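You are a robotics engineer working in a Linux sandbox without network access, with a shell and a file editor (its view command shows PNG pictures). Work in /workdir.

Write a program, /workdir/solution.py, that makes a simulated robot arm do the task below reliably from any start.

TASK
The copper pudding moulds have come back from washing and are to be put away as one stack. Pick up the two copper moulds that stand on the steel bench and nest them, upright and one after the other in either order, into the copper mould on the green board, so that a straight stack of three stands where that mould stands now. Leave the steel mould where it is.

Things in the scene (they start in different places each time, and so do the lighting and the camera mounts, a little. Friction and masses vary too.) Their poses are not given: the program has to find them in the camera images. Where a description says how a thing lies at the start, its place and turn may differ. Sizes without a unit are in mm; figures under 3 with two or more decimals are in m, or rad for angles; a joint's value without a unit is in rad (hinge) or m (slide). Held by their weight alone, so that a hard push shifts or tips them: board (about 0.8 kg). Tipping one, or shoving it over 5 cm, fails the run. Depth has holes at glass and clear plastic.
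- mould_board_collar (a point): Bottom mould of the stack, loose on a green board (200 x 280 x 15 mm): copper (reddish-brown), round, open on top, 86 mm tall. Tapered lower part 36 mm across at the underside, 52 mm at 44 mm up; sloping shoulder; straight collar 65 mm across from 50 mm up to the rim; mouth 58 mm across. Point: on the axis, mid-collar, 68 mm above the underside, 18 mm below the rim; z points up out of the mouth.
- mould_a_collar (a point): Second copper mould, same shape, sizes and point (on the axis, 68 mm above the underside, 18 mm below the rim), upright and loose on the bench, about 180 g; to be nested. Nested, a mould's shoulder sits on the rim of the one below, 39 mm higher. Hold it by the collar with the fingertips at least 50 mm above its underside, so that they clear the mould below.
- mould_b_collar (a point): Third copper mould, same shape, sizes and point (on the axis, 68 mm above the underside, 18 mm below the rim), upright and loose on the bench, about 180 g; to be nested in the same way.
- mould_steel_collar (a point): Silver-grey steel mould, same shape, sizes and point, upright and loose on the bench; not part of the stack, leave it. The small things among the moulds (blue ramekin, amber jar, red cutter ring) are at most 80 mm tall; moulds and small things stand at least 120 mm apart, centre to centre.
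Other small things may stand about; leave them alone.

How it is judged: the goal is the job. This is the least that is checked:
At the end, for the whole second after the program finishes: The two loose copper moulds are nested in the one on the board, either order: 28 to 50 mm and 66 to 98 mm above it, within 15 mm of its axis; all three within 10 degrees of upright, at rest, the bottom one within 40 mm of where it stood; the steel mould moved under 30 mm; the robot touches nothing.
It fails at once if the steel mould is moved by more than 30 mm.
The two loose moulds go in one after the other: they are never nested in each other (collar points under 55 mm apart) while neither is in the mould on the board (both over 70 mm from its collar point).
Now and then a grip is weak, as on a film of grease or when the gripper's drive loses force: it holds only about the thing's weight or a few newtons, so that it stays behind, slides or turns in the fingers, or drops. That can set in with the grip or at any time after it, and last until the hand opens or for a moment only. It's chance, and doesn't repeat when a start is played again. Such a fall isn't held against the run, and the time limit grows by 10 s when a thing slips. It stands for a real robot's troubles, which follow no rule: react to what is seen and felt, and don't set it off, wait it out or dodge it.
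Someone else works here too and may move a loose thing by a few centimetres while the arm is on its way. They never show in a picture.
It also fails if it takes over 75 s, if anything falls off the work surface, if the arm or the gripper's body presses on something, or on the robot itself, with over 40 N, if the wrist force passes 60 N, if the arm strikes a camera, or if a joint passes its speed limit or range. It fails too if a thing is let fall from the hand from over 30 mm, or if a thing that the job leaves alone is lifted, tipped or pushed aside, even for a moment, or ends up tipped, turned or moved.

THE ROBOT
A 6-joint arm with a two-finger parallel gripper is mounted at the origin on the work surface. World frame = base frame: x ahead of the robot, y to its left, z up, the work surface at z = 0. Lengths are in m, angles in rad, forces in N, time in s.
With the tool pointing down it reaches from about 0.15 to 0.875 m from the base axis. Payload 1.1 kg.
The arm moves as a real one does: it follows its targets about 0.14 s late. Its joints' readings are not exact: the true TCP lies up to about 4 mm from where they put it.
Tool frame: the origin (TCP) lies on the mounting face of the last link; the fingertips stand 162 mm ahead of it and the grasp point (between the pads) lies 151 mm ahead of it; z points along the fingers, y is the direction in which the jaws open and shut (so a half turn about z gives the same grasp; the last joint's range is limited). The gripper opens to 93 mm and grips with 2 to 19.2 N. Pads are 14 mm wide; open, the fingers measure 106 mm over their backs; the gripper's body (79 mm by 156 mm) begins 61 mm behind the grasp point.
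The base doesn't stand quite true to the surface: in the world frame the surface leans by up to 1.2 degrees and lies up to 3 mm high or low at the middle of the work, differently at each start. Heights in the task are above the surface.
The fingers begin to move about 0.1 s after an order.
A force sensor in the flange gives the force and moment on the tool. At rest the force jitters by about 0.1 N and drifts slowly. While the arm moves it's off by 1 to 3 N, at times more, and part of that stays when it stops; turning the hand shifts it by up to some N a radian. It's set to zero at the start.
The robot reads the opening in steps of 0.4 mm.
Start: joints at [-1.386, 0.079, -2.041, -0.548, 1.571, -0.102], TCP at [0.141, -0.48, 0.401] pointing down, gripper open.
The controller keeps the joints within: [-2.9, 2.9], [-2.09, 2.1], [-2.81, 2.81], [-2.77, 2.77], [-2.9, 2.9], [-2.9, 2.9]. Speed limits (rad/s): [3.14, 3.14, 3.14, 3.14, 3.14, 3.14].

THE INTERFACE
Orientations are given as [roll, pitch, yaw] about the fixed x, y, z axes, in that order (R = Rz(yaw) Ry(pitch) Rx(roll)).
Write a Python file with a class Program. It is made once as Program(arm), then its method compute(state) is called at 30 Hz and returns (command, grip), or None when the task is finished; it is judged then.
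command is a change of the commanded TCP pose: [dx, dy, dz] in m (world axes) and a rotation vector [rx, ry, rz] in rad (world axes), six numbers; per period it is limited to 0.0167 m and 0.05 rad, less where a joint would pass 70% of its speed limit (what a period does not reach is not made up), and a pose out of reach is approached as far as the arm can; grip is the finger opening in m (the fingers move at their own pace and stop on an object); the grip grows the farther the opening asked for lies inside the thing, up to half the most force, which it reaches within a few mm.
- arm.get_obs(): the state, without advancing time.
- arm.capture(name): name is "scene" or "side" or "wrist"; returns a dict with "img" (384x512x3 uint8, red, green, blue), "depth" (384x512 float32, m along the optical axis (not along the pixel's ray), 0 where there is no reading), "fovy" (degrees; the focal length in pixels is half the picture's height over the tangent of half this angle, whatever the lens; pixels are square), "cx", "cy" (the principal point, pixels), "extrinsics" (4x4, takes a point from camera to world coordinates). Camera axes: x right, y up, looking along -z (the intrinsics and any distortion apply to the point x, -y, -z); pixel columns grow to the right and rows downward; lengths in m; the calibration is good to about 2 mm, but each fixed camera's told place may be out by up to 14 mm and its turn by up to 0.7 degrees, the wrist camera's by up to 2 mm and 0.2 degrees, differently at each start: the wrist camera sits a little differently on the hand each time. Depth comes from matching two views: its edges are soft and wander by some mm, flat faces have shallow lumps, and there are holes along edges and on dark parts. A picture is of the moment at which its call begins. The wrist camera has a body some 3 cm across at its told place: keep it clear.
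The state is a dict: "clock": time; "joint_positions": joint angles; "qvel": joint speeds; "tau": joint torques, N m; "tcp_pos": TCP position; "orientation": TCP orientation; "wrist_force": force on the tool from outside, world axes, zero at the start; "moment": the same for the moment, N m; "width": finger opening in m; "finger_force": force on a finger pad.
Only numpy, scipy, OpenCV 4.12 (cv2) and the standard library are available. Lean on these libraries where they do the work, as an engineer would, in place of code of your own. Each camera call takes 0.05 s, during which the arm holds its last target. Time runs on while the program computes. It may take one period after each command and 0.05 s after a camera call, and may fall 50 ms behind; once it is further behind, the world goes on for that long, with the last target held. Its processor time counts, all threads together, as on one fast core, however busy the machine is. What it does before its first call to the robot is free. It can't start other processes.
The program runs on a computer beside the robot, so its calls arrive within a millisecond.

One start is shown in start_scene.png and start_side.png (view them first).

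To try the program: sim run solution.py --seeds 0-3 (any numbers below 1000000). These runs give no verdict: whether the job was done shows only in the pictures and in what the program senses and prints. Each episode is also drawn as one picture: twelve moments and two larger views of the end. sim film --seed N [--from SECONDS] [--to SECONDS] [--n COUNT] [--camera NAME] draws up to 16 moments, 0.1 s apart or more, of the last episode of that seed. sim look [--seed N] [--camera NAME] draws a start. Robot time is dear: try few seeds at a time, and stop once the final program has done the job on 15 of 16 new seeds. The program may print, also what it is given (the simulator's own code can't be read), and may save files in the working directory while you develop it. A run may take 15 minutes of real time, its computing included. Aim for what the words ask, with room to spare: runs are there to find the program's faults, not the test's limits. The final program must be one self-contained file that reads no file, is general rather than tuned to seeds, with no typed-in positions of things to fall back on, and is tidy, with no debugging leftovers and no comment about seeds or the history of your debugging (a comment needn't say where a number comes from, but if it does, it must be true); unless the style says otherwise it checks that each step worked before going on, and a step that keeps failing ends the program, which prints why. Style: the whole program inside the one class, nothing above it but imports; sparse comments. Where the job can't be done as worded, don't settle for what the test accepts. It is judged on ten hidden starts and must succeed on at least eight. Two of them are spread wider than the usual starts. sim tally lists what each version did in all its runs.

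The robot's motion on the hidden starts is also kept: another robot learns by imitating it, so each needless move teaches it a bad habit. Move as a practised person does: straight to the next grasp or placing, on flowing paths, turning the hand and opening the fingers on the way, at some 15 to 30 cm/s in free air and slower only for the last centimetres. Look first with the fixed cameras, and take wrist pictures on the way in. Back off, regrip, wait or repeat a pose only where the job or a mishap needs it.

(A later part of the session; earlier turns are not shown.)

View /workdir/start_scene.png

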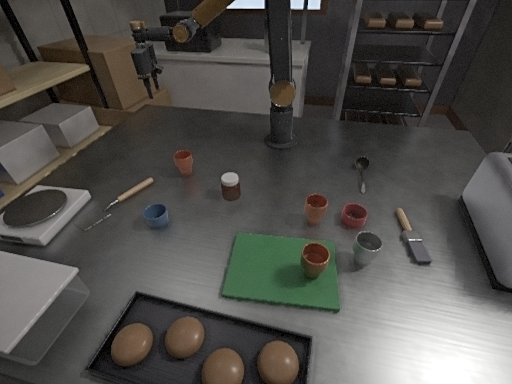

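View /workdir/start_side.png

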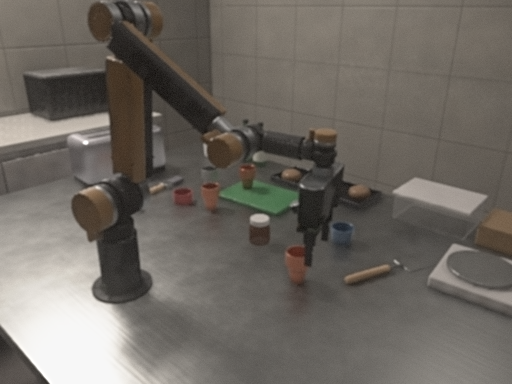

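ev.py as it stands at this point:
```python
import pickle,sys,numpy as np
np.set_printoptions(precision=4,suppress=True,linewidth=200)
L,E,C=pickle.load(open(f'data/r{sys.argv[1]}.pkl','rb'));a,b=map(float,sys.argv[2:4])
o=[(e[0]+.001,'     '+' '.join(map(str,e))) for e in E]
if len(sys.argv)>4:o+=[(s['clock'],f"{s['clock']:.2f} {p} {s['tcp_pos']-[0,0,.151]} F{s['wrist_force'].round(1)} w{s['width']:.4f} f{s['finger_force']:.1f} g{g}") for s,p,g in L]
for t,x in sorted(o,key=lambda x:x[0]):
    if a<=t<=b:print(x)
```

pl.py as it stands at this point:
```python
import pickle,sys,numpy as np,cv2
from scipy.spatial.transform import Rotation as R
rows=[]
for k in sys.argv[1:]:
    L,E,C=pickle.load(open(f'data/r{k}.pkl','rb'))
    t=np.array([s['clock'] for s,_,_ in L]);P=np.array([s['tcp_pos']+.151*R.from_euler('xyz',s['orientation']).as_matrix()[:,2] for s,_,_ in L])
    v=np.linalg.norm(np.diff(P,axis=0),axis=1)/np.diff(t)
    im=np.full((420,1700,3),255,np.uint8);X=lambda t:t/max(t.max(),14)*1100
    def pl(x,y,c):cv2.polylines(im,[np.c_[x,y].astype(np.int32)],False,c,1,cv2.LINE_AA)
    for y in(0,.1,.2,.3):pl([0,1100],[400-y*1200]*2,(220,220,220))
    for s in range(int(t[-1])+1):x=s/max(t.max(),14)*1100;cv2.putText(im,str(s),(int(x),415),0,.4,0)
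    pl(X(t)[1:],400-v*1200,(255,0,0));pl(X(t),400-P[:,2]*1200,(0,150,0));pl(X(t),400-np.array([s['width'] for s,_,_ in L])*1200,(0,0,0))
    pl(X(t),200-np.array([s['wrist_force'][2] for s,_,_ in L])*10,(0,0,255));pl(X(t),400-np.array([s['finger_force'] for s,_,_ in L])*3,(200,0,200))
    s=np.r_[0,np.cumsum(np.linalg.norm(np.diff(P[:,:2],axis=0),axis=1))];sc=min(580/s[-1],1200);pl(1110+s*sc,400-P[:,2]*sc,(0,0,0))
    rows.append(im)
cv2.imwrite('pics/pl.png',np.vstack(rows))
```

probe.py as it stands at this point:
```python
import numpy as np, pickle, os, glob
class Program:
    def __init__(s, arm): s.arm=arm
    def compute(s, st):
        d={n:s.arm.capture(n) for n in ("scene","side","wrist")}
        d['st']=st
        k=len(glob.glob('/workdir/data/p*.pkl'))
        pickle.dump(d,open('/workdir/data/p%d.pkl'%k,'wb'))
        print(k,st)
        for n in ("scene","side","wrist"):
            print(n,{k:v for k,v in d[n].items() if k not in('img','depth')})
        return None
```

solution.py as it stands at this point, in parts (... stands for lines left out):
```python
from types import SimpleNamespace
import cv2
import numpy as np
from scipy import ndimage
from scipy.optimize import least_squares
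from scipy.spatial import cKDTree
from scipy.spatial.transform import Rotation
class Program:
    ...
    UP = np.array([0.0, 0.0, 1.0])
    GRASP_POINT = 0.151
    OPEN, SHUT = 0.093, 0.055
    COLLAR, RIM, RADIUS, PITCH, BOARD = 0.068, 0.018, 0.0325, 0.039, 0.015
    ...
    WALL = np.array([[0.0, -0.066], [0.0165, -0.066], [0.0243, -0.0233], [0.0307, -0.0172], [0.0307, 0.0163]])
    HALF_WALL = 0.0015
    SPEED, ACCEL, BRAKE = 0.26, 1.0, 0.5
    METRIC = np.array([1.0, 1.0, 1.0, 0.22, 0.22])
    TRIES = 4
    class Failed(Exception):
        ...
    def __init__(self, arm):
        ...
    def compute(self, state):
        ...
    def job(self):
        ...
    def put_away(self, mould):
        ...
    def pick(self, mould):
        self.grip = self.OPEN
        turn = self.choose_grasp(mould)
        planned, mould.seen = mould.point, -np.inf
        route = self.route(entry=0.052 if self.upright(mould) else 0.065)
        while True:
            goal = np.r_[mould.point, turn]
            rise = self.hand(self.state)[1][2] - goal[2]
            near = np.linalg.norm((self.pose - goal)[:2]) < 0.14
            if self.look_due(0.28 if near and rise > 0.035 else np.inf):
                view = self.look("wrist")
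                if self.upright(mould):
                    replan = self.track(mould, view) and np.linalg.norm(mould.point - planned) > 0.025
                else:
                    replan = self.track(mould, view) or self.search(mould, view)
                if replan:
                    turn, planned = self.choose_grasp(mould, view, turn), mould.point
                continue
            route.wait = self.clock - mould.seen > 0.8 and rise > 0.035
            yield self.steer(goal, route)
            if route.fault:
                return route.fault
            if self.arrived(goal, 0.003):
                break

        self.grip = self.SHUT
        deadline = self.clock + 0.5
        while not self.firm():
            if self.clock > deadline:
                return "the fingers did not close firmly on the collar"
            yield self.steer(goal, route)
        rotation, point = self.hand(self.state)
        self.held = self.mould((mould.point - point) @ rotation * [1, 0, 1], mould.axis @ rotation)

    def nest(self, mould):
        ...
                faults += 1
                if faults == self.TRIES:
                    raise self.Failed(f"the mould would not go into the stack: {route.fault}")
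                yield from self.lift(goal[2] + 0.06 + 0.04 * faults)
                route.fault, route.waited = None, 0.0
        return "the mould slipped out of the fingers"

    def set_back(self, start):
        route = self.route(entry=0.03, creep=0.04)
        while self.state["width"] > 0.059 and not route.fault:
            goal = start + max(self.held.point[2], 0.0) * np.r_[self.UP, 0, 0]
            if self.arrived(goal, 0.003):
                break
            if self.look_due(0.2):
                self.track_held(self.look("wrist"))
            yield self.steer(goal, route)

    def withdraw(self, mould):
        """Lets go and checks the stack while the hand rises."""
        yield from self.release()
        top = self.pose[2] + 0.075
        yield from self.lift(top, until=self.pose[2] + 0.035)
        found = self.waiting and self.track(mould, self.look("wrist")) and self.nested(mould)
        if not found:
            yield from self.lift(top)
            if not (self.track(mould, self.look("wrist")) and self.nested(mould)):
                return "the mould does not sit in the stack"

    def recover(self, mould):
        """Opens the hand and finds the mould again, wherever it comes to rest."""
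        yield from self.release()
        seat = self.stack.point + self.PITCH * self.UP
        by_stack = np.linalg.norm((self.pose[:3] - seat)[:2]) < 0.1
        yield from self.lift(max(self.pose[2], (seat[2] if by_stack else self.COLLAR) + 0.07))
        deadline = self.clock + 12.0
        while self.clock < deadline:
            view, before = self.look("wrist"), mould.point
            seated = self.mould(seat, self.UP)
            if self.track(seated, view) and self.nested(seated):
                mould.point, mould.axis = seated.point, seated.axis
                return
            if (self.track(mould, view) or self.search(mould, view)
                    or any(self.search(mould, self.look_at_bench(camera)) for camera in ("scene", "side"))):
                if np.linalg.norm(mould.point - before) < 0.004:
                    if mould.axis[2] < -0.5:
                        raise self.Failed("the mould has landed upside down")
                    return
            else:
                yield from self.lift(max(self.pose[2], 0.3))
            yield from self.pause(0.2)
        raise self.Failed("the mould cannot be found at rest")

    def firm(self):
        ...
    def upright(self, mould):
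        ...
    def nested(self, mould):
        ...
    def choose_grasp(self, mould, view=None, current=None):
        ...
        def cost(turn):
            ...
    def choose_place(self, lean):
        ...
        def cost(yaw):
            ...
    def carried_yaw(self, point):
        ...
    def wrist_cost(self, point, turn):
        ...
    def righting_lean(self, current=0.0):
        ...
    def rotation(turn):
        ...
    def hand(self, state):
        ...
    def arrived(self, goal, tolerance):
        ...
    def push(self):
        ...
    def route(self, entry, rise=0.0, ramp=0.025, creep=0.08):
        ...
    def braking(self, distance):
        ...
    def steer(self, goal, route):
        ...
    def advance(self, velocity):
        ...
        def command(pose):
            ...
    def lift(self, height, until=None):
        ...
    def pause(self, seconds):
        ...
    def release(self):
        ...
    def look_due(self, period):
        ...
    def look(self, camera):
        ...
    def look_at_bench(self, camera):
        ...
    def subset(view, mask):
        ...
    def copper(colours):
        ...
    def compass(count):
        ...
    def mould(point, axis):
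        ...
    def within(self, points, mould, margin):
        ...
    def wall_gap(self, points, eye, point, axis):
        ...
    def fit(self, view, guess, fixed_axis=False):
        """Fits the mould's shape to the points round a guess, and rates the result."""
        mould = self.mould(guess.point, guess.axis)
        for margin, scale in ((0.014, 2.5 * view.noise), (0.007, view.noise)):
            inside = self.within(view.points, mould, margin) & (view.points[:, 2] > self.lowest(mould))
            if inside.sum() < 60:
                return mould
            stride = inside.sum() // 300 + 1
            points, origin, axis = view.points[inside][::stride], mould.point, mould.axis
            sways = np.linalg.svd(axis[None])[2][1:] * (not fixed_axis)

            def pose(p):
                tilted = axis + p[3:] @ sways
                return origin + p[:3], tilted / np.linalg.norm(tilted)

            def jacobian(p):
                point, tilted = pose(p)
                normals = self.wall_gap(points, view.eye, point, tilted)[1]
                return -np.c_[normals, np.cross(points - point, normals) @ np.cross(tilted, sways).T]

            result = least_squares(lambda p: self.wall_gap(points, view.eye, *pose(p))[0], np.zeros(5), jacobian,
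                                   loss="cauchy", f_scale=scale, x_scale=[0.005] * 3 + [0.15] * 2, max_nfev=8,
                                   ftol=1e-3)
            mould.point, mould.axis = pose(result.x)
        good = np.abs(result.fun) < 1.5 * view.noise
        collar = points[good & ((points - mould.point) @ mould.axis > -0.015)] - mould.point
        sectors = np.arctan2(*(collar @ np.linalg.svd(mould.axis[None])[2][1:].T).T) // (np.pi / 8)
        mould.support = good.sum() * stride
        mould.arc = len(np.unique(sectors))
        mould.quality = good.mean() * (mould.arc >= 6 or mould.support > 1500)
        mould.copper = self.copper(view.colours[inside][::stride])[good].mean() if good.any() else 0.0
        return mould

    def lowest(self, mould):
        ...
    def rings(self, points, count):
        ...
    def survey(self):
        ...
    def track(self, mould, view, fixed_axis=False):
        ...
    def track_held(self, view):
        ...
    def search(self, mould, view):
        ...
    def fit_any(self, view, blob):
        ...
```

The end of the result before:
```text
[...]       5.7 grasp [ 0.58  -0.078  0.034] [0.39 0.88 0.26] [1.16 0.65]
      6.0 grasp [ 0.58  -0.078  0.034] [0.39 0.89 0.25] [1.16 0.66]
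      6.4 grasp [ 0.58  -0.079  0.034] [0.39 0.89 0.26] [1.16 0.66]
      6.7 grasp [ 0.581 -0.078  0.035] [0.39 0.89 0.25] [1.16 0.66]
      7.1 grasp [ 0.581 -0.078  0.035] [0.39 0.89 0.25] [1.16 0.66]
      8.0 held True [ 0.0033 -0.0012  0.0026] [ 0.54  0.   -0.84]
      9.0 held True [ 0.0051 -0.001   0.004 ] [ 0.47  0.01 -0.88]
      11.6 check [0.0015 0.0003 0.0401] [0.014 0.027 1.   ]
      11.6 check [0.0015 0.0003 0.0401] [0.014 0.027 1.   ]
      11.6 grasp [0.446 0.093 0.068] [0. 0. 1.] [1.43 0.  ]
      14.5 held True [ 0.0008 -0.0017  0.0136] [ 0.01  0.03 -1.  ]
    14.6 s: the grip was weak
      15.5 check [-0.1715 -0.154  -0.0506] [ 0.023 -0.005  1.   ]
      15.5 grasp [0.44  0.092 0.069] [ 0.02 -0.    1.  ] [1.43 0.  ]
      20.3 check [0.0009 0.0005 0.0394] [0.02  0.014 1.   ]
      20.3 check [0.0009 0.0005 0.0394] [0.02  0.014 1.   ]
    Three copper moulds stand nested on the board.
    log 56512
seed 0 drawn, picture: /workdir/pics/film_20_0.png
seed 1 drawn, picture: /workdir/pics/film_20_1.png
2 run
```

```bash
cd /workdir; python3 ev.py 58801 7 11 | grep -v track; python3 ev.py 58801 9.5 11.2 1 | awk 'NR%3==0'; python3 pl.py 58801 56512; python3 - <<'E'
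import pickle,numpy as np,time
from solution import Program
np.set_printoptions(precision=3,suppress=True)
for k in('58801','56512'):
    L,E,C=pickle.load(open(f'data/r{k}.pkl','rb'))
    print([(round(s['clock'],2),s['wrist_force'].round(1)) for s,_,_ in L if np.linalg.norm(s['wrist_force'])>11])
    print('q range',np.array([s['joint_positions'] for s,_,_ in L]).min(0),np.array([s['joint_positions'] for s,_,_ in L]).max(0))
    print([e for e in E if e[1]=='truth'])
    class A:
        i=0
        def get_obs(s):return C[s.i][1]
        def capture(s,n):return C[s.i][2]
    a=A();p=Program(a);p.clock=0;p.pose=np.r_[.14,-.48,.25,0,0];p.survey();m=p.waiting.pop(0)
    for i,(n,o,c) in enumerate(C):
        if i and n!='wrist' and o['clock']<7:
            a.i=i;t=time.process_time();m.point=np.array([.5,-.1,.2]);r=p.search(m,p.look_at_bench(n));print(n,r,m.point,m.axis,time.process_time()-t)
E
sim film --seed 0 --from 7 --to 12.5 --n 12 --camera side
```

View /workdir/pics/pl.png

```text
     7.58 fit [ 0.4649 -0.0538  0.0437] [-0.7   0.64  0.3 ] 1.0 3653 7 0.94
     7.58 held [-0.0007  0.0003  0.0007] [-0.85  0.01 -0.53] True
     8.47 fit [ 0.5025 -0.0017  0.1973] [-0.63  0.47  0.62] 1.0 3627 7 0.97
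     8.47 held [-0.0008  0.0004  0.0007] [-0.85  0.01 -0.53] True
     8.47 fit [0.5977 0.1312 0.0848] [0. 0. 1.] 0.98 1225 16 0.73
     8.82 fit [0.5344 0.0428 0.2026] [-0.48  0.3   0.83] 1.0 3640 7 0.99
     8.82 held [-0.0009  0.0004  0.0005] [-0.85  0.01 -0.52] True
     8.82 fit [0.5977 0.1308 0.0853] [0. 0. 1.] 0.97 1360 16 0.7
     9.17 fit [0.5676 0.0875 0.2035] [-0.26  0.12  0.96] 1.0 3600 8 0.99
     9.17 held [-0.0006  0.0005  0.0005] [-0.85  0.01 -0.52] True
     9.17 fit [0.5983 0.1303 0.086 ] [0. 0. 1.] 0.99 1841 16 0.59
     9.52 fit [0.5917 0.1208 0.2031] [-0.06  0.02  1.  ] 1.0 3468 7 1.0
     9.52 held [-0.0007  0.0004  0.0006] [-0.86  0.01 -0.51] True
     9.52 fit [0.5987 0.1299 0.0865] [0. 0. 1.] 0.99 2352 16 0.54
     10.9 fit [0.6    0.1294 0.1276] [-0.21  0.1   0.97] 0.74 3094 6 0.91
     9.52 held [-0.0007  0.0004  0.0006] [-0.86  0.01 -0.51] True
9.60 [ 0.5997  0.1302  0.1867 -0.4179  1.0326] [0.7112 0.0727 0.1326] F[-2.2 -2.2  3.6] w0.0659 f9.6 g0.055
9.70 [ 0.5998  0.13    0.1724 -0.418   1.0321] [0.7153 0.0753 0.125 ] F[-2.7 -1.8  4.3] w0.0659 f9.6 g0.055
9.80 [ 0.5997  0.1299  0.1605 -0.4181  1.0316] [0.7175 0.0764 0.1092] F[-2.6 -1.5  3.3] w0.0659 f9.6 g0.055
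9.90 [ 0.5997  0.1299  0.1506 -0.4181  1.0315] [0.7179 0.0765 0.0953] F[-3.4 -1.5  2.8] w0.0659 f9.6 g0.055
10.00 [ 0.5997  0.1299  0.1423 -0.4181  1.0315] [0.7179 0.0765 0.0844] F[-3.  -1.5  2.7] w0.0659 f9.6 g0.055
10.10 [ 0.5997  0.1299  0.1355 -0.4181  1.0315] [0.718  0.0765 0.0753] F[-2.6 -1.9  3.5] w0.0659 f9.6 g0.055
10.20 [ 0.5997  0.1299  0.1298 -0.4181  1.0315] [0.718  0.0765 0.0675] F[-3.3 -1.8  2.8] w0.0659 f9.6 g0.055
10.30 [ 0.5997  0.1299  0.1259 -0.4181  1.0315] [0.718  0.0765 0.061 ] F[-2.8 -2.1  3.5] w0.0659 f9.6 g0.055
10.40 [ 0.5997  0.1299  0.1245 -0.4181  1.0315] [0.7179 0.0765 0.0559] F[-3.  -1.5  3.1] w0.0659 f9.6 g0.055
10.50 [ 0.5997  0.1299  0.1244 -0.4181  1.0315] [0.718  0.0765 0.0536] F[-2.3 -1.4  7.9] w0.0659 f9.6 g0.093
10.60 [ 0.5997  0.1299  0.1244 -0.4181  1.0315] [0.7183 0.0765 0.0535] F[-2.6 -2.   5.2] w0.0694 f0.0 g0.093
10.70 [ 0.5997  0.1299  0.131  -0.4181  1.0315] [0.718  0.0765 0.0524] F[-2.7 -1.8  4.8] w0.0885 f0.0 g0.093
10.80 [ 0.5997  0.1299  0.1477 -0.4181  1.0315] [0.7173 0.0765 0.0528] F[-3.2 -2.3  3.9] w0.0924 f0.0 g0.093
10.90 [ 0.5997  0.1299  0.1661 -0.4181  1.0315] [0.7171 0.0765 0.0628] F[-2.4 -2.2  3.4] w0.0928 f0.0 g0.093
10.98 [ 0.5997  0.1299  0.179  -0.4181  1.0315] [0.718  0.0765 0.0777] F[-2.5 -2.2  5. ] w0.0928 f0.0 g0.093
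11.08 [ 0.5997  0.1299  0.1894 -0.4181  1.0315] [0.7178 0.0765 0.0927] F[-3.1 -2.5  3.4] w0.0928 f0.0 g0.093
11.18 [ 0.5997  0.1299  0.1956 -0.4181  1.0315] [0.7182 0.0765 0.1092] F[-3.2 -1.6  4.3] w0.0928 f0.0 g0.093
[(14.38, array([-6.3, -1.1,  9.1])), (14.42, array([-6.2, -0.5,  9.4]))]
q range [-1.386  0.062 -2.386 -1.656  1.43  -0.102] [ 0.478  0.933 -0.902  0.784  1.941  0.626]
[(5.17, 'truth', array([ 0.465, -0.055,  0.036]), array([-0.709,  0.649,  0.276])), (11.53, 'truth', array([0.6  , 0.129, 0.131]), array([-0.209,  0.09 ,  0.974])), (15.32, 'truth', array([0.598, 0.13 , 0.126]), array([0.007, 0.013, 1.   ]))]
scene True [ 0.463 -0.055  0.035] [-0.713  0.655  0.251] 0.4539103039999999
side True [ 0.473 -0.05   0.032] [ 0.867 -0.392 -0.308] 0.356634645
[(8.2, array([-2.1,  9. , -6.6])), (14.57, array([-7.2,  6.5, 20. ])), (14.6, array([-5.7,  7.2, 19.1])), (14.63, array([-5.3,  6.8, 18.7])), (14.67, array([-4.1,  7.2, 16. ])), (14.7, array([-0.2,  7.5,  9.4]))]
q range [-1.386  0.079 -2.351 -1.18   0.965 -1.505] [ 0.301  0.746 -1.582 -0.2    2.058 -0.056]
[(5.03, 'truth', array([ 0.581, -0.078,  0.033]), array([0.399, 0.881, 0.254])), (15.5, 'truth', array([0.44 , 0.092, 0.069]), array([ 0.023, -0.005,  1.   ]))]
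scene True [ 0.589 -0.081  0.033] [0.389 0.871 0.301] 0.516067804
side False [ 0.5 -0.1  0.2] [0.389 0.871 0.301] 0.40329242099999973
picture: /workdir/pics/part_0_0.png
```

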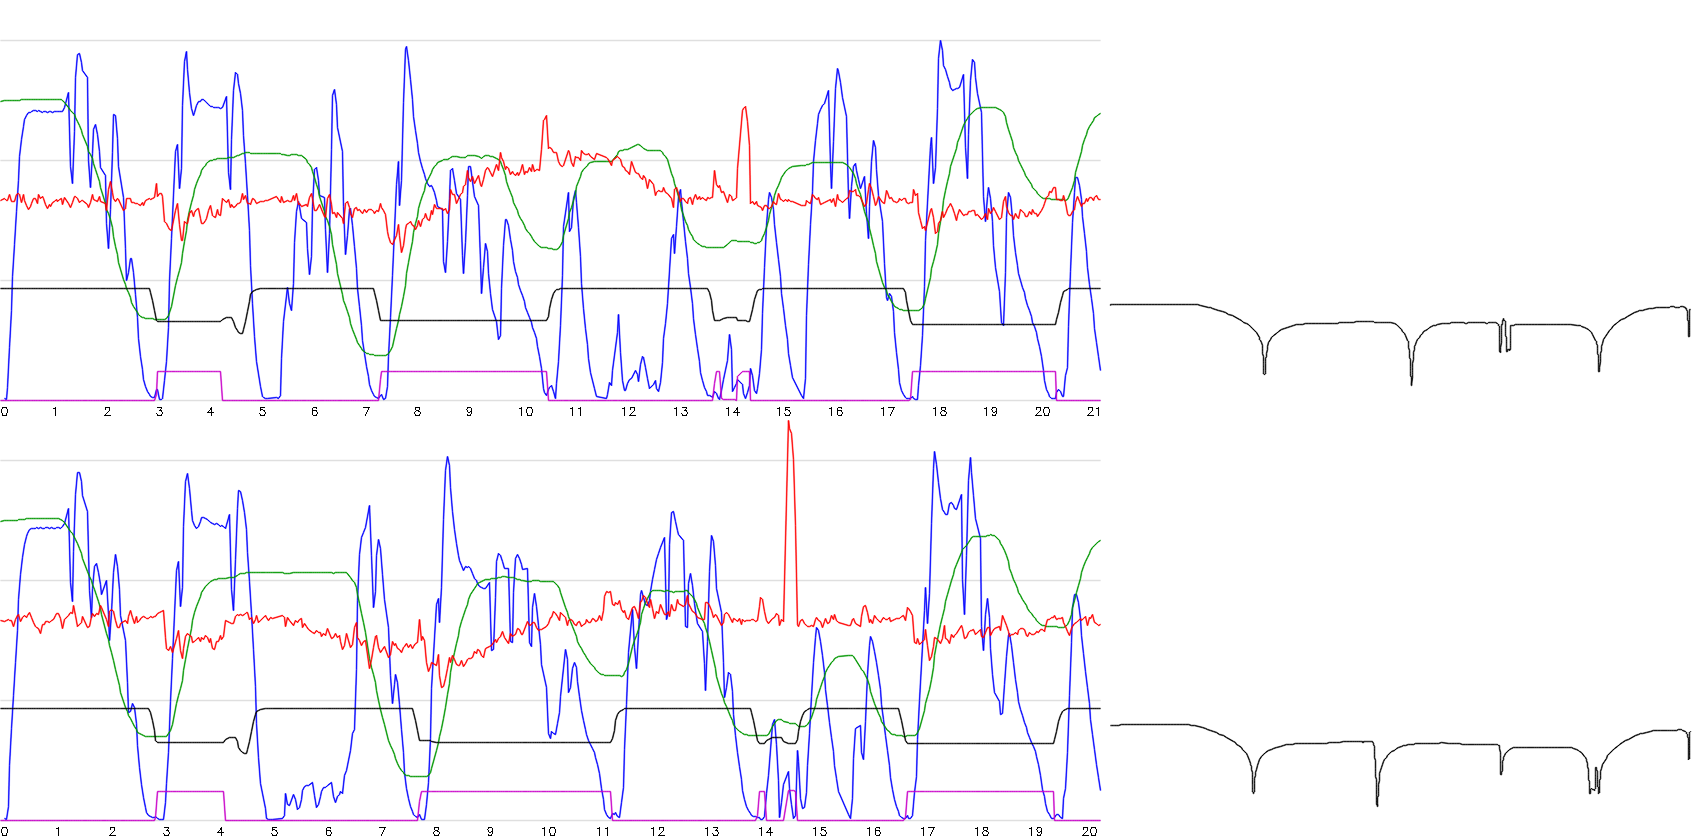

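```bash
cd /workdir; python3 - <<'E'
s=open('solution.py').read()
def rep(a,b):
    global s
    assert s.count(a)==1,(s.count(a),a)
    s=s.replace(a,b)
def between(a,b,new):
    global s
    i=s.index(a);j=s.index(b,i);s=s[:i]+new+s[j:]
rep('''            if inside.sum() < 60:
''','''            if self.upright(guess):
                # Leave out the collar of a mould below.
                offsets = view.points - mould.point
                inside &= (offsets[:, 2] > -0.02) | (np.hypot(offsets[:, 0], offsets[:, 1]) < 0.028)
            if inside.sum() < 60:
''')
between("    def set_back(","    def withdraw(",'''    def set_back(self, start):
        """Stops, sees how far the mould has slid, and stands it down where it was."""
        yield from self.pause(0.3)
        route = self.route(entry=0.03, creep=0.03)
        self.track_held(self.look("wrist"))
        while self.state["width"] > 0.059 and not route.fault:
            goal = start + max(self.held.point[2], 0.0) * np.r_[self.UP, 0, 0]
            if self.arrived(goal, 0.003):
                break
            if self.look_due(0.28):
                self.track_held(self.look("wrist"))
            else:
                yield self.steer(goal, route)

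''')
between("            if (self.track(mould, view) or self.search(mould, view)\n","            else:\n                yield from self.lift(max(self.pose[2], 0.3))",'''            if self.track(mould, view) or self.search(mould, view):
                if np.linalg.norm(mould.point - before) < 0.004:
                    return
            elif any(self.search(mould, self.look_at_bench(camera)) for camera in ("scene", "side")):
                return
''')
rep('''                if replan:
''','''                if replan and mould.axis[2] < -0.5:
                    raise self.Failed("the mould has landed upside down")
                if replan:
''')
open('solution.py','w').write(s)
E
python3 - <<'E'
import pickle,numpy as np
from solution import Program
from scipy.spatial import cKDTree
print(cKDTree(np.zeros((0,3))).query(np.zeros((2,3)),k=[4],distance_upper_bound=.04))
np.set_printoptions(precision=3,suppress=True)
L,E,C=pickle.load(open(f'data/r58801.pkl','rb'))
class A:
    i=0
    def get_obs(s):return C[s.i][1]
    def capture(s,n):return C[s.i][2]
a=A();p=Program(a);p.clock=0;p.pose=np.r_[.14,-.48,.25,0,0];p.survey();p.waiting.pop(0)
for i,(n,o,c) in enumerate(C):
    if n=='wrist' and 10.8<o['clock']<13:
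        a.i=i;m=p.mould([.599,.13,.126],p.UP);print(o['clock'],p.track(m,p.look(n)),m.point,m.axis)
E
sed -i 's/^        print(k,st)/        return None/; s/k=len(glob.*/k="s%d"%(abs(d["scene"]["extrinsics"][0,3])*1e6%1e5)/; s/p%d.pkl/%s.pkl/' probe.py; sim run probe.py --seeds 20-39 | tail -1; cat > t3.py <<'E'
import pickle,numpy as np,glob,cv2
from solution import Program
np.set_printoptions(precision=3,suppress=True,linewidth=200)
class Arm:
    n=0
    def get_obs(s):return s.st
    def capture(s,n):s.n+=1;return s.d[n]
ims=[]
for f in sorted(glob.glob('data/s*.pkl')):
    a=Arm();a.d=pickle.load(open(f,'rb'));a.st=a.d['st']
    p=Program(a);p.state=a.st;p.clock=0;p.pose=np.r_[.14,-.48,.25,-1.28,0]
    p.survey();M=[p.stack]+p.waiting;c=a.d['scene'];im=c['img'][...,::-1].copy()
    for i,m in enumerate(M):
        q=(m.point-c['extrinsics'][:3,3])@c['extrinsics'][:3,:3];F=192/np.tan(np.radians(c['fovy']/2))
        cv2.putText(im,'S12'[i],(int(c['cx']+F*q[0]/-q[2])-6,int(c['cy']-F*q[1]/-q[2])-20),0,.6,(0,255,255),2)
    ims.append(im[110:340,40:480])
    m=p.waiting.pop(0)
    print(f,a.n,[f'{m.point[:2]} q{m.quality:.2f} c{m.copper:.2f} n{m.support}' for m in M],round(p.choose_grasp(m)[0]-p.carried_yaw(m.point),2))
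cv2.imwrite('pics/surv.png',np.vstack([np.hstack(ims[i:i+4]) for i in range(0,len(ims),4)]))
E
python3 t3.py
```

View /workdir/pics/surv.png

```text
(array([[inf],
       [inf]]), array([[0],
       [0]]))
10.9 True [0.599 0.13  0.127] [ 0.    -0.006  1.   ]
11.4167 True [0.599 0.129 0.127] [-0.002 -0.01   1.   ]
11.5333 True [0.599 0.129 0.127] [ 0.003 -0.013  1.   ]
11.85 True [0.599 0.129 0.127] [ 0.008 -0.008  1.   ]
12.2 True [0.599 0.13  0.126] [ 0.007 -0.003  1.   ]
12.55 True [0.598 0.13  0.126] [-0.004 -0.006  1.   ]
12.9 True [0.598 0.13  0.125] [-0.003 -0.009  1.   ]
20 run
data/s26488.pkl 1 ['[ 0.648 -0.087] q0.96 c0.69 n522', '[ 0.493 -0.157] q0.93 c1.00 n348', '[0.424 0.209] q0.95 c1.00 n402'] -0.01
data/s27158.pkl 1 ['[0.693 0.141] q0.99 c0.79 n630', '[ 0.544 -0.334] q0.92 c1.00 n400', '[ 0.529 -0.188] q0.94 c1.00 n362'] -0.01
data/s43310.pkl 1 ['[ 0.58  -0.035] q0.95 c0.49 n454', '[ 0.331 -0.355] q0.91 c1.00 n263', '[ 0.426 -0.002] q0.95 c0.92 n354'] -0.01
data/s44162.pkl 1 ['[ 0.558 -0.018] q0.96 c0.66 n430', '[ 0.572 -0.298] q0.94 c0.99 n428', '[0.432 0.167] q0.92 c1.00 n360'] -0.36
data/s45570.pkl 1 ['[ 0.597 -0.038] q0.94 c0.60 n434', '[ 0.478 -0.227] q0.89 c1.00 n334', '[0.533 0.19 ] q0.95 c1.00 n438'] -0.01
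data/s48333.pkl 1 ['[0.715 0.016] q0.93 c0.57 n564', '[0.396 0.254] q0.92 c1.00 n358', '[0.526 0.408] q0.96 c1.00 n585'] -0.01
data/s52063.pkl 1 ['[ 0.691 -0.018] q0.94 c0.67 n560', '[ 0.455 -0.204] q0.91 c1.00 n338', '[0.547 0.386] q0.96 c1.00 n579'] -0.01
data/s52216.pkl 1 ['[0.637 0.179] q0.95 c0.57 n591', '[ 0.573 -0.232] q0.93 c1.00 n410', '[ 0.496 -0.129] q0.94 c1.00 n358'] -0.01
data/s52647.pkl 1 ['[ 0.65  -0.138] q0.96 c0.58 n514', '[0.485 0.226] q0.96 c1.00 n454', '[0.52  0.055] q0.94 c0.99 n400'] -0.01
data/s52831.pkl 1 ['[0.6   0.056] q0.94 c0.57 n442', '[ 0.617 -0.337] q0.93 c1.00 n438', '[0.653 0.282] q0.95 c0.98 n603'] -0.01
data/s52873.pkl 1 ['[ 0.596 -0.057] q0.95 c0.68 n474', '[ 0.66  -0.244] q0.94 c0.99 n556', '[0.482 0.389] q0.97 c1.00 n502'] -0.01
data/s53297.pkl 1 ['[ 0.644 -0.144] q0.94 c0.56 n474', '[ 0.544 -0.239] q0.92 c0.95 n344', '[0.548 0.036] q0.95 c1.00 n424'] -0.01
data/s56499.pkl 1 ['[0.615 0.082] q0.93 c0.61 n466', '[ 0.492 -0.273] q0.93 c1.00 n338', '[ 0.526 -0.039] q0.93 c1.00 n384'] -0.01
data/s59610.pkl 1 ['[ 0.705 -0.034] q0.98 c0.95 n558', '[ 0.495 -0.173] q0.94 c0.99 n350', '[0.432 0.147] q0.93 c0.99 n354'] -0.01
data/s63978.pkl 1 ['[0.648 0.064] q0.96 c0.73 n486', '[0.367 0.244] q0.94 c1.00 n330', '[0.542 0.244] q0.95 c0.93 n452'] -0.01
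data/s64814.pkl 1 ['[0.648 0.119] q0.97 c0.69 n516', '[ 0.542 -0.315] q0.96 c1.00 n374', '[0.471 0.035] q0.91 c1.00 n300'] -0.01
data/s68784.pkl 1 ['[ 0.654 -0.11 ] q0.96 c0.54 n452', '[ 0.47  -0.059] q0.94 c1.00 n320', '[0.491 0.397] q0.96 c0.98 n484'] -0.01
data/s74498.pkl 1 ['[ 0.564 -0.   ] q0.97 c0.47 n432', '[0.484 0.235] q0.93 c1.00 n424', '[0.518 0.374] q0.94 c1.00 n482'] -0.01
data/s74637.pkl 1 ['[0.564 0.019] q0.95 c0.69 n426', '[ 0.521 -0.155] q0.94 c1.00 n370', '[0.495 0.401] q0.95 c1.00 n502'] -0.01
data/s76064.pkl 1 ['[0.66  0.007] q0.96 c0.74 n480', '[ 0.408 -0.179] q0.92 c1.00 n272', '[0.486 0.303] q0.94 c1.00 n420'] -0.01
```

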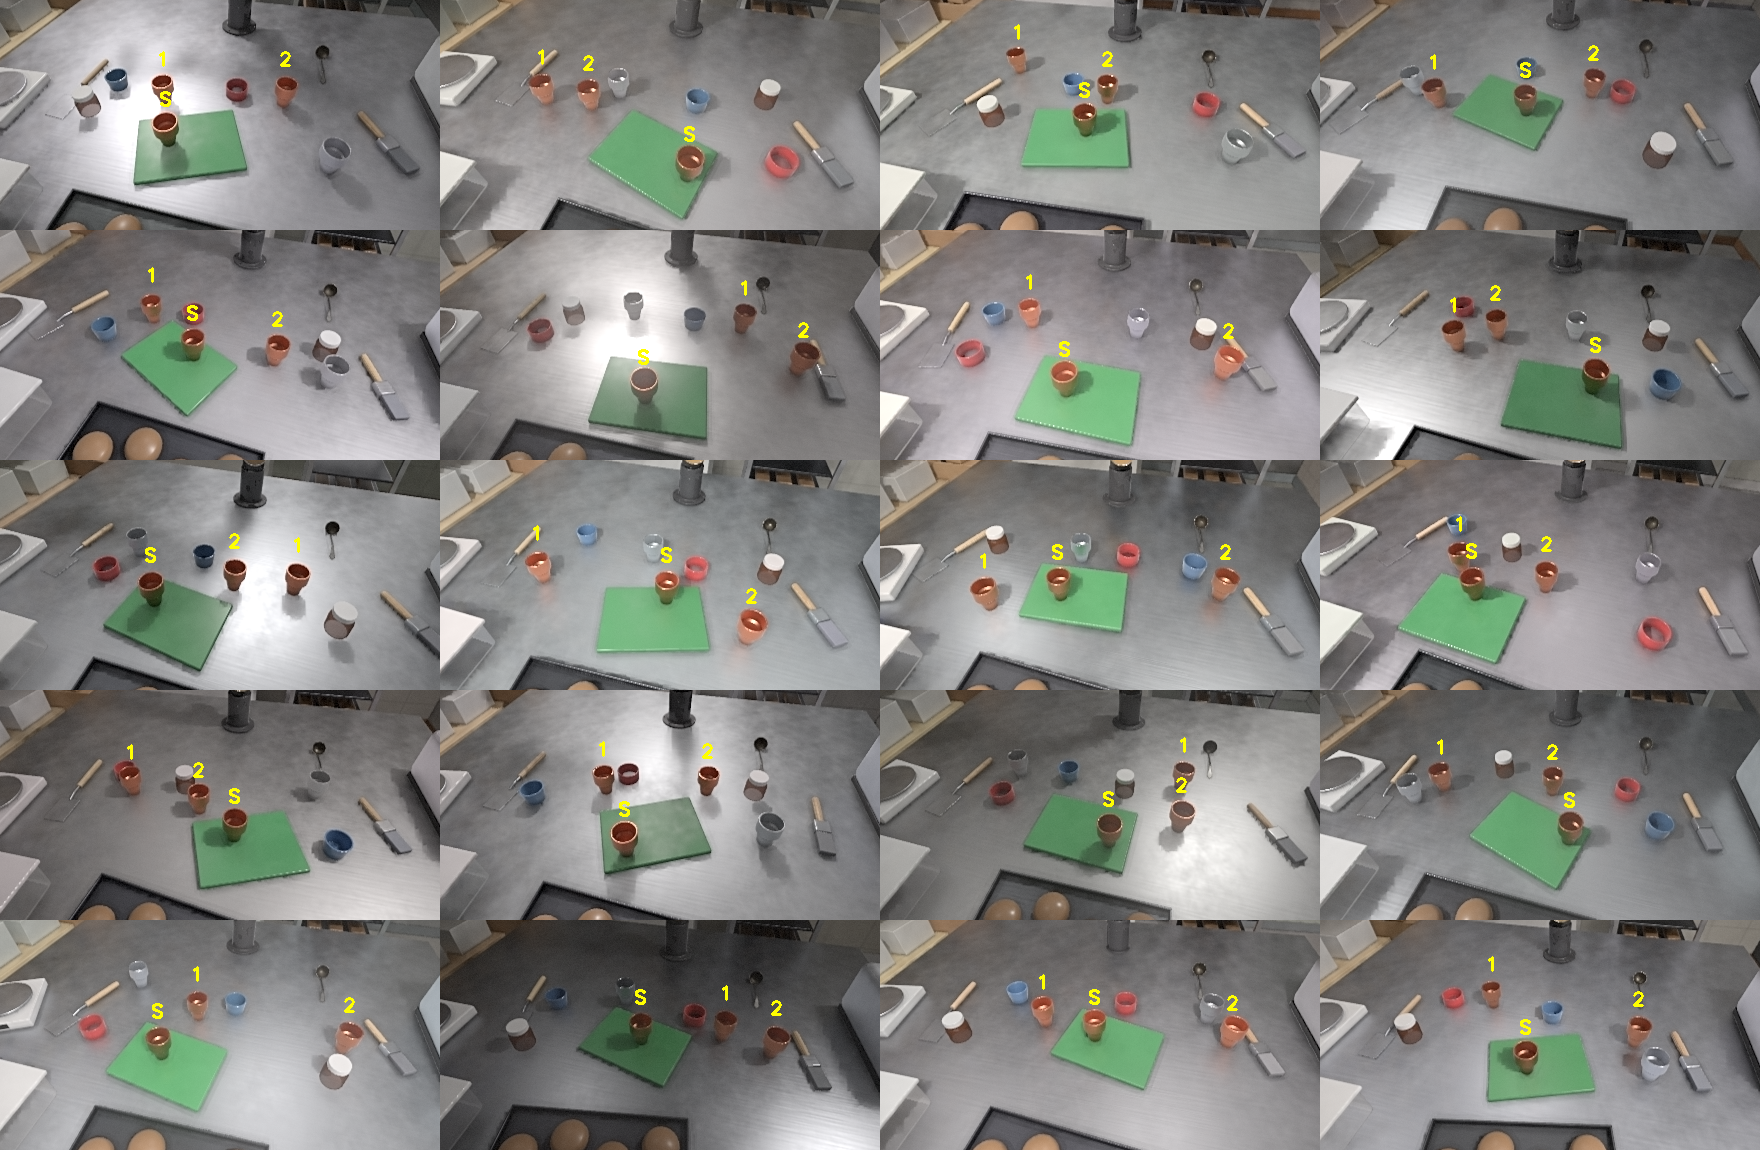

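```bash
cd /workdir; (cat solution.py dbg_tail.py inj_tail.py; echo 'DELAY={1:(0.05,.6),3:(1.45,.2)}') > inj.py; sim run inj.py --seeds 4-5; sed -n 1,370p solution.py
```

```text
seed 4: ran (23.82 s)
  peaks (forces smoothed over 0.04 s; joint_speed as a share of its limit): {'wrist_N': 23.18, 'joint_speed': 0.61}
  printed:
      0.0 grasp [0.451 0.086 0.068] [0. 0. 1.] [0.19 0.  ]
      4.6 held True [-0.0023 -0.0008  0.0207] [ 0.14 -0.06 -0.99]
      5.0 held True [-0.0034 -0.0006  0.03  ] [ 0.02 -0.   -1.  ]
    5.1 s: the grip was weak
      6.1 check [-0.1482  0.0116 -0.0152] [0.012 0.009 1.   ]
      6.1 grasp [0.456 0.081 0.068] [0.01 0.01 1.  ] [0.17 0.  ]
      10.0 check [0.0013 0.0007 0.04  ] [0.027 0.017 0.999]
      10.0 check [0.0013 0.0007 0.04  ] [0.027 0.017 0.999]
      10.0 grasp [0.484 0.406 0.068] [0. 0. 1.] [0.7 0. ]
      14.5 held True [-0.     -0.      0.0044] [ 0.02  0.   -1.  ]
    14.7 s: the mould slipped out of the fingers
      15.0 search 0.0015 True [0.446 0.104 0.036] [-0.89 -0.42  0.2 ]
      15.2 jump [-0.017  0.033 -0.   ] hand off [ 0.175 -0.052  0.206]
      15.5 jump [0.002 0.019 0.001] hand off [ 0.174 -0.071  0.205]
      16.1 check [-0.1799  0.0942 -0.0838] [-0.935  0.212  0.283]
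      16.1 grasp [0.431 0.161 0.036] [-0.94  0.21  0.28] [-0.22 -0.26]
      16.6 grasp [0.431 0.161 0.035] [-0.94  0.22  0.27] [-0.24 -0.26]
      16.9 grasp [0.432 0.161 0.035] [-0.93  0.22  0.28] [-0.24 -0.26]
      17.3 grasp [0.433 0.161 0.035] [-0.93  0.22  0.28] [-0.23 -0.26]
      17.6 grasp [0.433 0.162 0.036] [-0.93  0.22  0.28] [-0.23 -0.26]
      22.4 check [0.0006 0.0004 0.0393] [ 0.014 -0.002  1.   ]
      22.4 check [0.0006 0.0004 0.0393] [ 0.014 -0.002  1.   ]
    Three copper moulds stand nested on the board.
    log 78106
seed 5: ran (15.53 s)
  peaks (forces smoothed over 0.04 s; joint_speed as a share of its limit): {'wrist_N': 29.32, 'joint_speed': 0.24}
  printed:
      0.0 grasp [ 0.468 -0.356  0.068] [0. 0. 1.] [-0.65  0.  ]
      1.0 jump [-0.008  0.008 -0.009] hand off [-0.107 -0.051  0.179]
      3.2 held True [-0.0046  0.0003  0.0346] [ 0.05  0.   -1.  ]
    3.5 s: the grip was weak
      4.3 check [-0.1305 -0.2997 -0.0235] [ 0.004 -0.014  1.   ]
      4.3 grasp [ 0.458 -0.346  0.06 ] [ 0.   -0.01  1.  ] [-0.65  0.  ]
      9.0 check [ 0.0009 -0.0005  0.0391] [ 0.016 -0.008  1.   ]
      9.0 check [ 0.0009 -0.0005  0.0391] [ 0.016 -0.008  1.   ]
      9.0 grasp [ 0.549 -0.183  0.068] [0. 0. 1.] [-0.32  0.  ]
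    13.8 s: the mould slipped out of the fingers
      14.1 check [ 0.0016 -0.0003  0.039 ] [0.003 0.002 1.   ]
      14.1 check [ 0.0016 -0.0003  0.039 ] [0.003 0.002 1.   ]
    Three copper moulds stand nested on the board.
    log 74798
seed 4 drawn, picture: /workdir/pics/film_42_4.png
seed 5 drawn, picture: /workdir/pics/film_42_5.png
2 run
from types import SimpleNamespace

import cv2
import numpy as np
from scipy import ndimage
from scipy.optimize import least_squares
from scipy.spatial import cKDTree
from scipy.spatial.transform import Rotation


class Program:
    """Nests the two loose copper moulds in the one on the green board.

    A hand pose is [x, y, z, yaw, lean]: the grasp point, and the hand's turns about the vertical and the jaw axis.
    A mould is its mid-collar point and its axis, which points out of the mouth.
    """

    UP = np.array([0.0, 0.0, 1.0])
    GRASP_POINT = 0.151
    OPEN, SHUT = 0.093, 0.055
    COLLAR, RIM, RADIUS, PITCH, BOARD = 0.068, 0.018, 0.0325, 0.039, 0.015
    # Middle of the mould's wall as (radius, height above the collar point).
    WALL = np.array([[0.0, -0.066], [0.0165, -0.066], [0.0243, -0.0233], [0.0307, -0.0172], [0.0307, 0.0163]])
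    HALF_WALL = 0.0015
    SPEED, ACCEL, BRAKE = 0.26, 1.0, 0.5
    METRIC = np.array([1.0, 1.0, 1.0, 0.22, 0.22])
    TRIES = 4

    class Failed(Exception):
        pass

    def __init__(self, arm):
        self.arm = arm
        self.grip = self.OPEN
        self.velocity = np.zeros(5)
        self.last_look = -np.inf
        self.lead = 0.0
        offsets = np.arange(-14, 15) * 0.003
        radii = np.hypot(*np.meshgrid(offsets, offsets))
        self.ring = (np.abs(radii - 0.0305) < 0.004) - 0.3 * (radii < 0.02)
        fingers = [(0, y, z) for y in (-0.05, 0.05) for z in (0.008, -0.01, -0.03, -0.05)]
        body = [(x, y, -0.061) for x in (-0.04, 0, 0.04) for y in np.linspace(-0.078, 0.078, 7)]
        self.hand_outline = np.array(fingers + body + [(0.09, 0.011, -0.115)])
        self.steps = self.job()

    def compute(self, state):
        self.state = state
        try:
            command = next(self.steps, None)
        except self.Failed as why:
            print("Stopped:", why)
            return None
        return None if command is None else (command, self.grip)

    # The job

    def job(self):
        rotation, point = self.hand(self.state)
        self.pose = np.r_[point, self.state["orientation"][2], 0.0]
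        self.sent = self.pose.copy()
        self.clock = self.state["clock"]
        self.survey()
        while self.waiting:
            yield from self.put_away(self.waiting.pop(0))
        print("Three copper moulds stand nested on the board.")

    def put_away(self, mould):
        for _ in range(self.TRIES):
            trouble = (yield from self.pick(mould)) or (yield from self.nest(mould))
            trouble = trouble or (yield from self.withdraw(mould))
            if trouble:
                print(f"{self.clock:.1f} s: {trouble}")
                yield from self.recover(mould)
            if self.nested(mould):
                self.stack = mould
                return
        raise self.Failed(f"a mould was not nested in {self.TRIES} tries; in the last, {trouble}")

    def pick(self, mould):
        self.grip = self.OPEN
        turn = self.choose_grasp(mould)
        planned, mould.seen = mould.point, -np.inf
        route = self.route(entry=0.052 if self.upright(mould) else 0.065)
        while True:
            goal = np.r_[mould.point, turn]
            rise = self.hand(self.state)[1][2] - goal[2]
            near = np.linalg.norm((self.pose - goal)[:2]) < 0.14
            if self.look_due(0.28 if near and rise > 0.035 else np.inf):
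                view = self.look("wrist")
                if self.upright(mould):
                    replan = self.track(mould, view) and np.linalg.norm(mould.point - planned) > 0.025
                else:
                    replan = self.track(mould, view) or self.search(mould, view)
                if replan and mould.axis[2] < -0.5:
                    raise self.Failed("the mould has landed upside down")
                if replan:
                    turn, planned = self.choose_grasp(mould, view, turn), mould.point
                continue
            route.wait = self.clock - mould.seen > 0.8 and rise > 0.035
            yield self.steer(goal, route)
            if route.fault:
                return route.fault
            if self.arrived(goal, 0.003):
                break

        self.grip = self.SHUT
        deadline = self.clock + 0.5
        while not self.firm():
            if self.clock > deadline:
                return "the fingers did not close firmly on the collar"
            yield self.steer(goal, route)
        rotation, point = self.hand(self.state)
        self.held = self.mould((mould.point - point) @ rotation * [1, 0, 1], mould.axis @ rotation)

    def nest(self, mould):
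        start, began = self.pose.copy(), self.clock
        lean = self.righting_lean()
        yaw = self.choose_place(lean)
        route = self.route(entry=0.064, rise=0.04, ramp=0.08, creep=0.04)
        self.last_look, cleared, faults = -np.inf, False, 0
        while self.state["width"] > 0.059:
            seat = self.stack.point + self.PITCH * self.UP
            goal = np.r_[seat - self.rotation([yaw, lean]) @ self.held.point - 0.001 * self.UP, yaw, lean]
            rotation, point = self.hand(self.state)
            mould.point, mould.axis = point + rotation @ self.held.point, rotation @ self.held.axis
            rise = mould.point[2] - seat[2]
            to_go, gone = np.linalg.norm((mould.point - seat)[:2]), np.linalg.norm((point - start[:3])[:2])
            cleared = cleared or rise > 0.055
            entering = cleared and to_go < 0.01 and rise < 0.055

            lifted = cleared or point[2] > start[2] + 0.004
            if self.look_due(np.inf if entering or not lifted else 0.28 if to_go < 0.17 else 0.9):
                view = self.look("wrist")
                self.track_held(view)
                self.track(self.stack, view, fixed_axis=True)
                lean = self.righting_lean(lean)
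                continue
            sliding = self.held.point[2] > 0.008 or not self.firm()
            if sliding and gone < 0.02 and not cleared:
                yield from self.set_back(start)
                return "the grip was weak"

            unsure = self.stack.seen < began or (self.clock - self.stack.seen > 0.9 and route.waited < 0.3)
            route.wait = not cleared or (unsure and not entering)
            yield self.steer(goal, route)
            if entering and rise < 0.004 and (self.push() > 2.0 or self.arrived(goal, 0.002)):
                return None
            if route.fault:
                faults += 1
                if faults == self.TRIES:
                    raise self.Failed(f"the mould would not go into the stack: {route.fault}")
                yield from self.lift(goal[2] + 0.06 + 0.04 * faults)
                route.fault, route.waited = None, 0.0
        return "the mould slipped out of the fingers"

    def set_back(self, start):
        """Stops, sees how far the mould has slid, and stands it down where it was."""
        yield from self.pause(0.3)
        route = self.route(entry=0.03, creep=0.03)
        self.track_held(self.look("wrist"))
        while self.state["width"] > 0.059 and not route.fault:
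            goal = start + max(self.held.point[2], 0.0) * np.r_[self.UP, 0, 0]
            if self.arrived(goal, 0.003):
                break
            if self.look_due(0.28):
                self.track_held(self.look("wrist"))
            else:
                yield self.steer(goal, route)

    def withdraw(self, mould):
        """Lets go and checks the stack while the hand rises."""
        yield from self.release()
        top = self.pose[2] + 0.075
        yield from self.lift(top, until=self.pose[2] + 0.035)
        found = self.waiting and self.track(mould, self.look("wrist")) and self.nested(mould)
        if not found:
            yield from self.lift(top)
            if not (self.track(mould, self.look("wrist")) and self.nested(mould)):
                return "the mould does not sit in the stack"

    def recover(self, mould):
        """Opens the hand and finds the mould again, wherever it comes to rest."""
        yield from self.release()
        seat = self.stack.point + self.PITCH * self.UP
        by_stack = np.linalg.norm((self.pose[:3] - seat)[:2]) < 0.1
        yield from self.lift(max(self.pose[2], (seat[2] if by_stack else self.COLLAR) + 0.07))
        deadline = self.clock + 12.0
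        while self.clock < deadline:
            view, before = self.look("wrist"), mould.point
            seated = self.mould(seat, self.UP)
            if self.track(seated, view) and self.nested(seated):
                mould.point, mould.axis = seated.point, seated.axis
                return
            if self.track(mould, view) or self.search(mould, view):
                if np.linalg.norm(mould.point - before) < 0.004:
                    return
            elif any(self.search(mould, self.look_at_bench(camera)) for camera in ("scene", "side")):
                return
            else:
                yield from self.lift(max(self.pose[2], 0.3))
            yield from self.pause(0.2)
        raise self.Failed("the mould cannot be found at rest")

    def firm(self):
        return self.state["finger_force"] > 6.0 and abs(self.state["width"] - 2 * self.RADIUS) < 0.005

    def upright(self, mould):
        return mould.axis[2] > np.cos(np.radians(9))

    def nested(self, mould):
        offset = mould.point - self.stack.point - self.PITCH * self.UP
        return mould.axis[2] > np.cos(np.radians(6)) and np.linalg.norm(offset) < 0.008

    # Choosing hand poses

    def choose_grasp(self, mould, view=None, current=None):
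        """The [yaw, lean] that keeps the hand clear of everything else for the least turning."""
        rims = [m.point + self.RIM * self.UP + self.RADIUS * self.compass(16) for m in self.waiting + [self.stack]]
        points = np.vstack([self.clutter, *rims] + ([view.points] if view else []))
        points = points[(np.abs(points - mould.point).max(1) < 0.22) & (points[:, 2] > 0.03) & (points[:, 2] < 0.2)]
        obstacles = cKDTree(points[~self.within(points, mould, 0.012)])
        bearing = np.arctan2(mould.point[1], mould.point[0])
        if self.upright(mould):
            turns = [(bearing + yaw, 0.0) for yaw in np.radians(np.arange(-90, 91, 10))]
            ideal = 0.0
        else:
            mouth = np.arctan2(mould.axis[1], mould.axis[0]) - bearing
            ideal = min(np.arccos(mould.axis[2]) / 2, 0.7)
            turns = [(bearing + (mouth + flip + np.pi) % (2 * np.pi) - np.pi, np.cos(flip) * ideal * share)
                     for flip in (0.0, np.pi) for share in (1.0, 0.8, 0.6, 0.4)]
        easy = self.carried_yaw(mould.point) if current is None else current[0]

        def cost(turn):
            outline = mould.point + self.hand_outline @ self.rotation(turn).T
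            gap = obstacles.query(outline, k=[4], distance_upper_bound=0.04)[0].min()
            return (abs(turn[0] - easy) + 8 * abs(abs(turn[1]) - ideal) + 300 * max(0.03 - gap, 0)
                    + 0.5 * (turn[1] > 0) + self.wrist_cost(mould.point, turn))

        return np.array(min(turns, key=cost))

    def choose_place(self, lean):
        """The yaw for the least turning with which the held mould does not hide the stack on the way in."""
        seat = self.stack.point + self.PITCH * self.UP
        easy = self.carried_yaw(seat)
        heading = np.arctan2(seat[1] - self.pose[1], seat[0] - self.pose[0])

        def cost(yaw):
            return abs(yaw - easy) + 3 * max(-np.cos(yaw - heading) - 0.5, 0) + self.wrist_cost(seat, (yaw, lean))

        return min(easy + np.radians(np.arange(-180, 181, 10)), key=cost)

    def carried_yaw(self, point):
        """The yaw the hand would have at the point if its last joint stayed still."""
        return self.pose[3] + np.arctan2(point[1], point[0]) - np.arctan2(self.pose[1], self.pose[0])

    def wrist_cost(self, point, turn):
        """Penalises a last joint near its limit and a wrist link that dips towards the things on the bench."""
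        bearing = np.arctan2(point[1], point[0])
        along = self.rotation(turn)[:, 2]
        pitch = np.arctan2(along[:2] @ [np.cos(bearing), np.sin(bearing)], -along[2])
        link = point[2] - 0.2 * along[2] - 0.17 * np.sin(pitch)
        return 200 * max(0.18 - link, 0) + 50 * max(abs(turn[0] - bearing) - 2.3, 0)

    def righting_lean(self, current=0.0):
        lean = np.arctan2(-self.held.axis[0], -self.held.axis[2])
        return np.clip(lean, -1.35, 1.35) if abs(lean - current) > 0.05 else current

    # Motion

    @staticmethod
    def rotation(turn):
        return Rotation.from_euler("xyz", [np.pi, turn[1], turn[0]]).as_matrix()

    def hand(self, state):
        rotation = Rotation.from_euler("xyz", state["orientation"]).as_matrix()
        return rotation, state["tcp_pos"] + self.GRASP_POINT * rotation[:, 2]

    def arrived(self, goal, tolerance):
        return (np.linalg.norm((self.pose - goal) * self.METRIC) < 0.001
                and np.linalg.norm(self.hand(self.state)[1] - goal[:3]) < tolerance)

    def push(self):
        return self.state["wrist_force"][2] - self.free_force

    def route(self, entry, rise=0.0, ramp=0.025, creep=0.08):
        """An arch: up out of the things nearby, across, and straight down the last `entry` metres."""
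        self.free_force = self.state["wrist_force"][2]
        floor = max(self.pose[2], self.COLLAR) + rise if rise else min(self.pose[2], self.stack.point[2] + 0.035)
        return SimpleNamespace(start=self.pose.copy(), floor=floor, ramp=ramp, entry=entry, creep=creep,
                               wait=False, waited=0.0, settled=0.0, fault=None)

    def braking(self, distance):
        ease = 0.06 * self.BRAKE
        return min(self.SPEED, np.sqrt(ease ** 2 + 2 * self.BRAKE * distance) - ease)

    def steer(self, goal, route):
        """One period along the route. While `route.wait` is set the hand stays above the entry height."""
        across = (goal - self.pose) * self.METRIC * [1, 1, 0, 1, 1]
        distance = np.linalg.norm(across)
        z, entry = self.pose[2], goal[2] + route.entry
        cruise = max(entry + 0.015, route.floor + route.ramp + 0.01, route.start[2])
        astray = 1.0 if route.wait else np.clip((distance - 0.003) / 0.005, 0, 1)
        height = min(cruise, goal[2] + astray * route.entry + 0.3 * np.sqrt(max(distance - 0.008, 0)))
        speed = self.braking(distance)
        if distance > 0.008:
            leaving = np.linalg.norm((self.pose - route.start)[:2]) < min(0.05, distance - 0.03)
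            floor, ramp = (route.floor, route.ramp) if leaving else (entry - 0.025, 0.02)
            if leaving or distance < 0.08:
                speed = min(speed, self.SPEED * np.clip((z - floor) / ramp, 0, 1))
            if leaving:
                height = cruise
        # A way that passes close to the base bends round it.
        radius = np.linalg.norm(self.pose[:2])
        inward = min(across[:2] @ self.pose[:2], 0) * self.pose[:2] / radius ** 2
        if radius < np.linalg.norm(goal[:2]):
            across[:2] -= inward * np.clip((0.32 - radius) / 0.06, 0, 1)
        velocity = across * speed / max(np.linalg.norm(across), 1e-9)
        velocity[2] = np.sign(height - z) * self.braking(abs(height - z))
        velocity[2] = max(velocity[2], -route.creep - 1.8 * max(z - goal[2], 0))
        velocity *= min(1.0, self.SPEED / max(np.linalg.norm(velocity[:3]), 1e-9))

        dt = self.state["clock"] - self.clock
        route.waited += dt * (route.wait and distance < 0.01)
        route.settled = route.settled + dt if np.abs(goal - self.pose).max() < 0.001 else 0.0
        if z > entry or distance > 0.008:
            self.free_force += 0.3 * self.push()
        if self.push() > 7.0:
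            route.fault = "the hand met something on its way down"
        elif route.waited > 1.0:
            route.fault = "the mould is not where it was seen"
        elif route.settled > 1.0:
            route.fault = "the arm does not reach the place"
        return self.advance(velocity)

    def advance(self, velocity):
        """Moves the commanded pose on by the time passed, so that pictures do not break the flow."""
        now = self.state["clock"] + self.lead
        dt, self.clock = min(now - self.clock, 0.085), now
        change = velocity - self.velocity
        self.velocity += change * min(1.0, self.ACCEL * dt / max(np.linalg.norm(change), 1e-9))
        self.pose = self.pose + self.velocity / self.METRIC * dt

        def command(pose):
            old, new = self.rotation(self.sent[3:]), self.rotation(pose[3:])
            shift = pose[:3] - self.sent[:3] - self.GRASP_POINT * (new - old)[:, 2]
            return np.r_[shift, Rotation.from_matrix(new @ old.T).as_rotvec()]

        full = command(self.pose)
        longest = min(0.016, 0.045 * np.hypot(*self.sent[:2]))
        share = 1 / max(1.0, np.linalg.norm(full[:3]) / longest, np.linalg.norm(full[3:]) / 0.047)
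        target = self.sent + share * (self.pose - self.sent)
        step, self.sent = command(target), target
        return step

    def lift(self, height, until=None):
        while self.pose[2] < (until or height - 0.001) or (until is None and np.abs(self.velocity).max() > 0.02):
            gap = height - self.pose[2]
            yield self.advance(np.r_[np.sign(gap) * self.braking(abs(gap)) * self.UP, 0, 0])
        if until is None:
            yield from self.pause(0.1)

    def pause(self, seconds):
        end = self.clock + seconds
        while self.clock < end:
            yield self.advance(np.zeros(5))

    def release(self):
        self.grip = self.OPEN
        deadline = self.clock + 1.5
        while self.state["width"] < 0.072:
```

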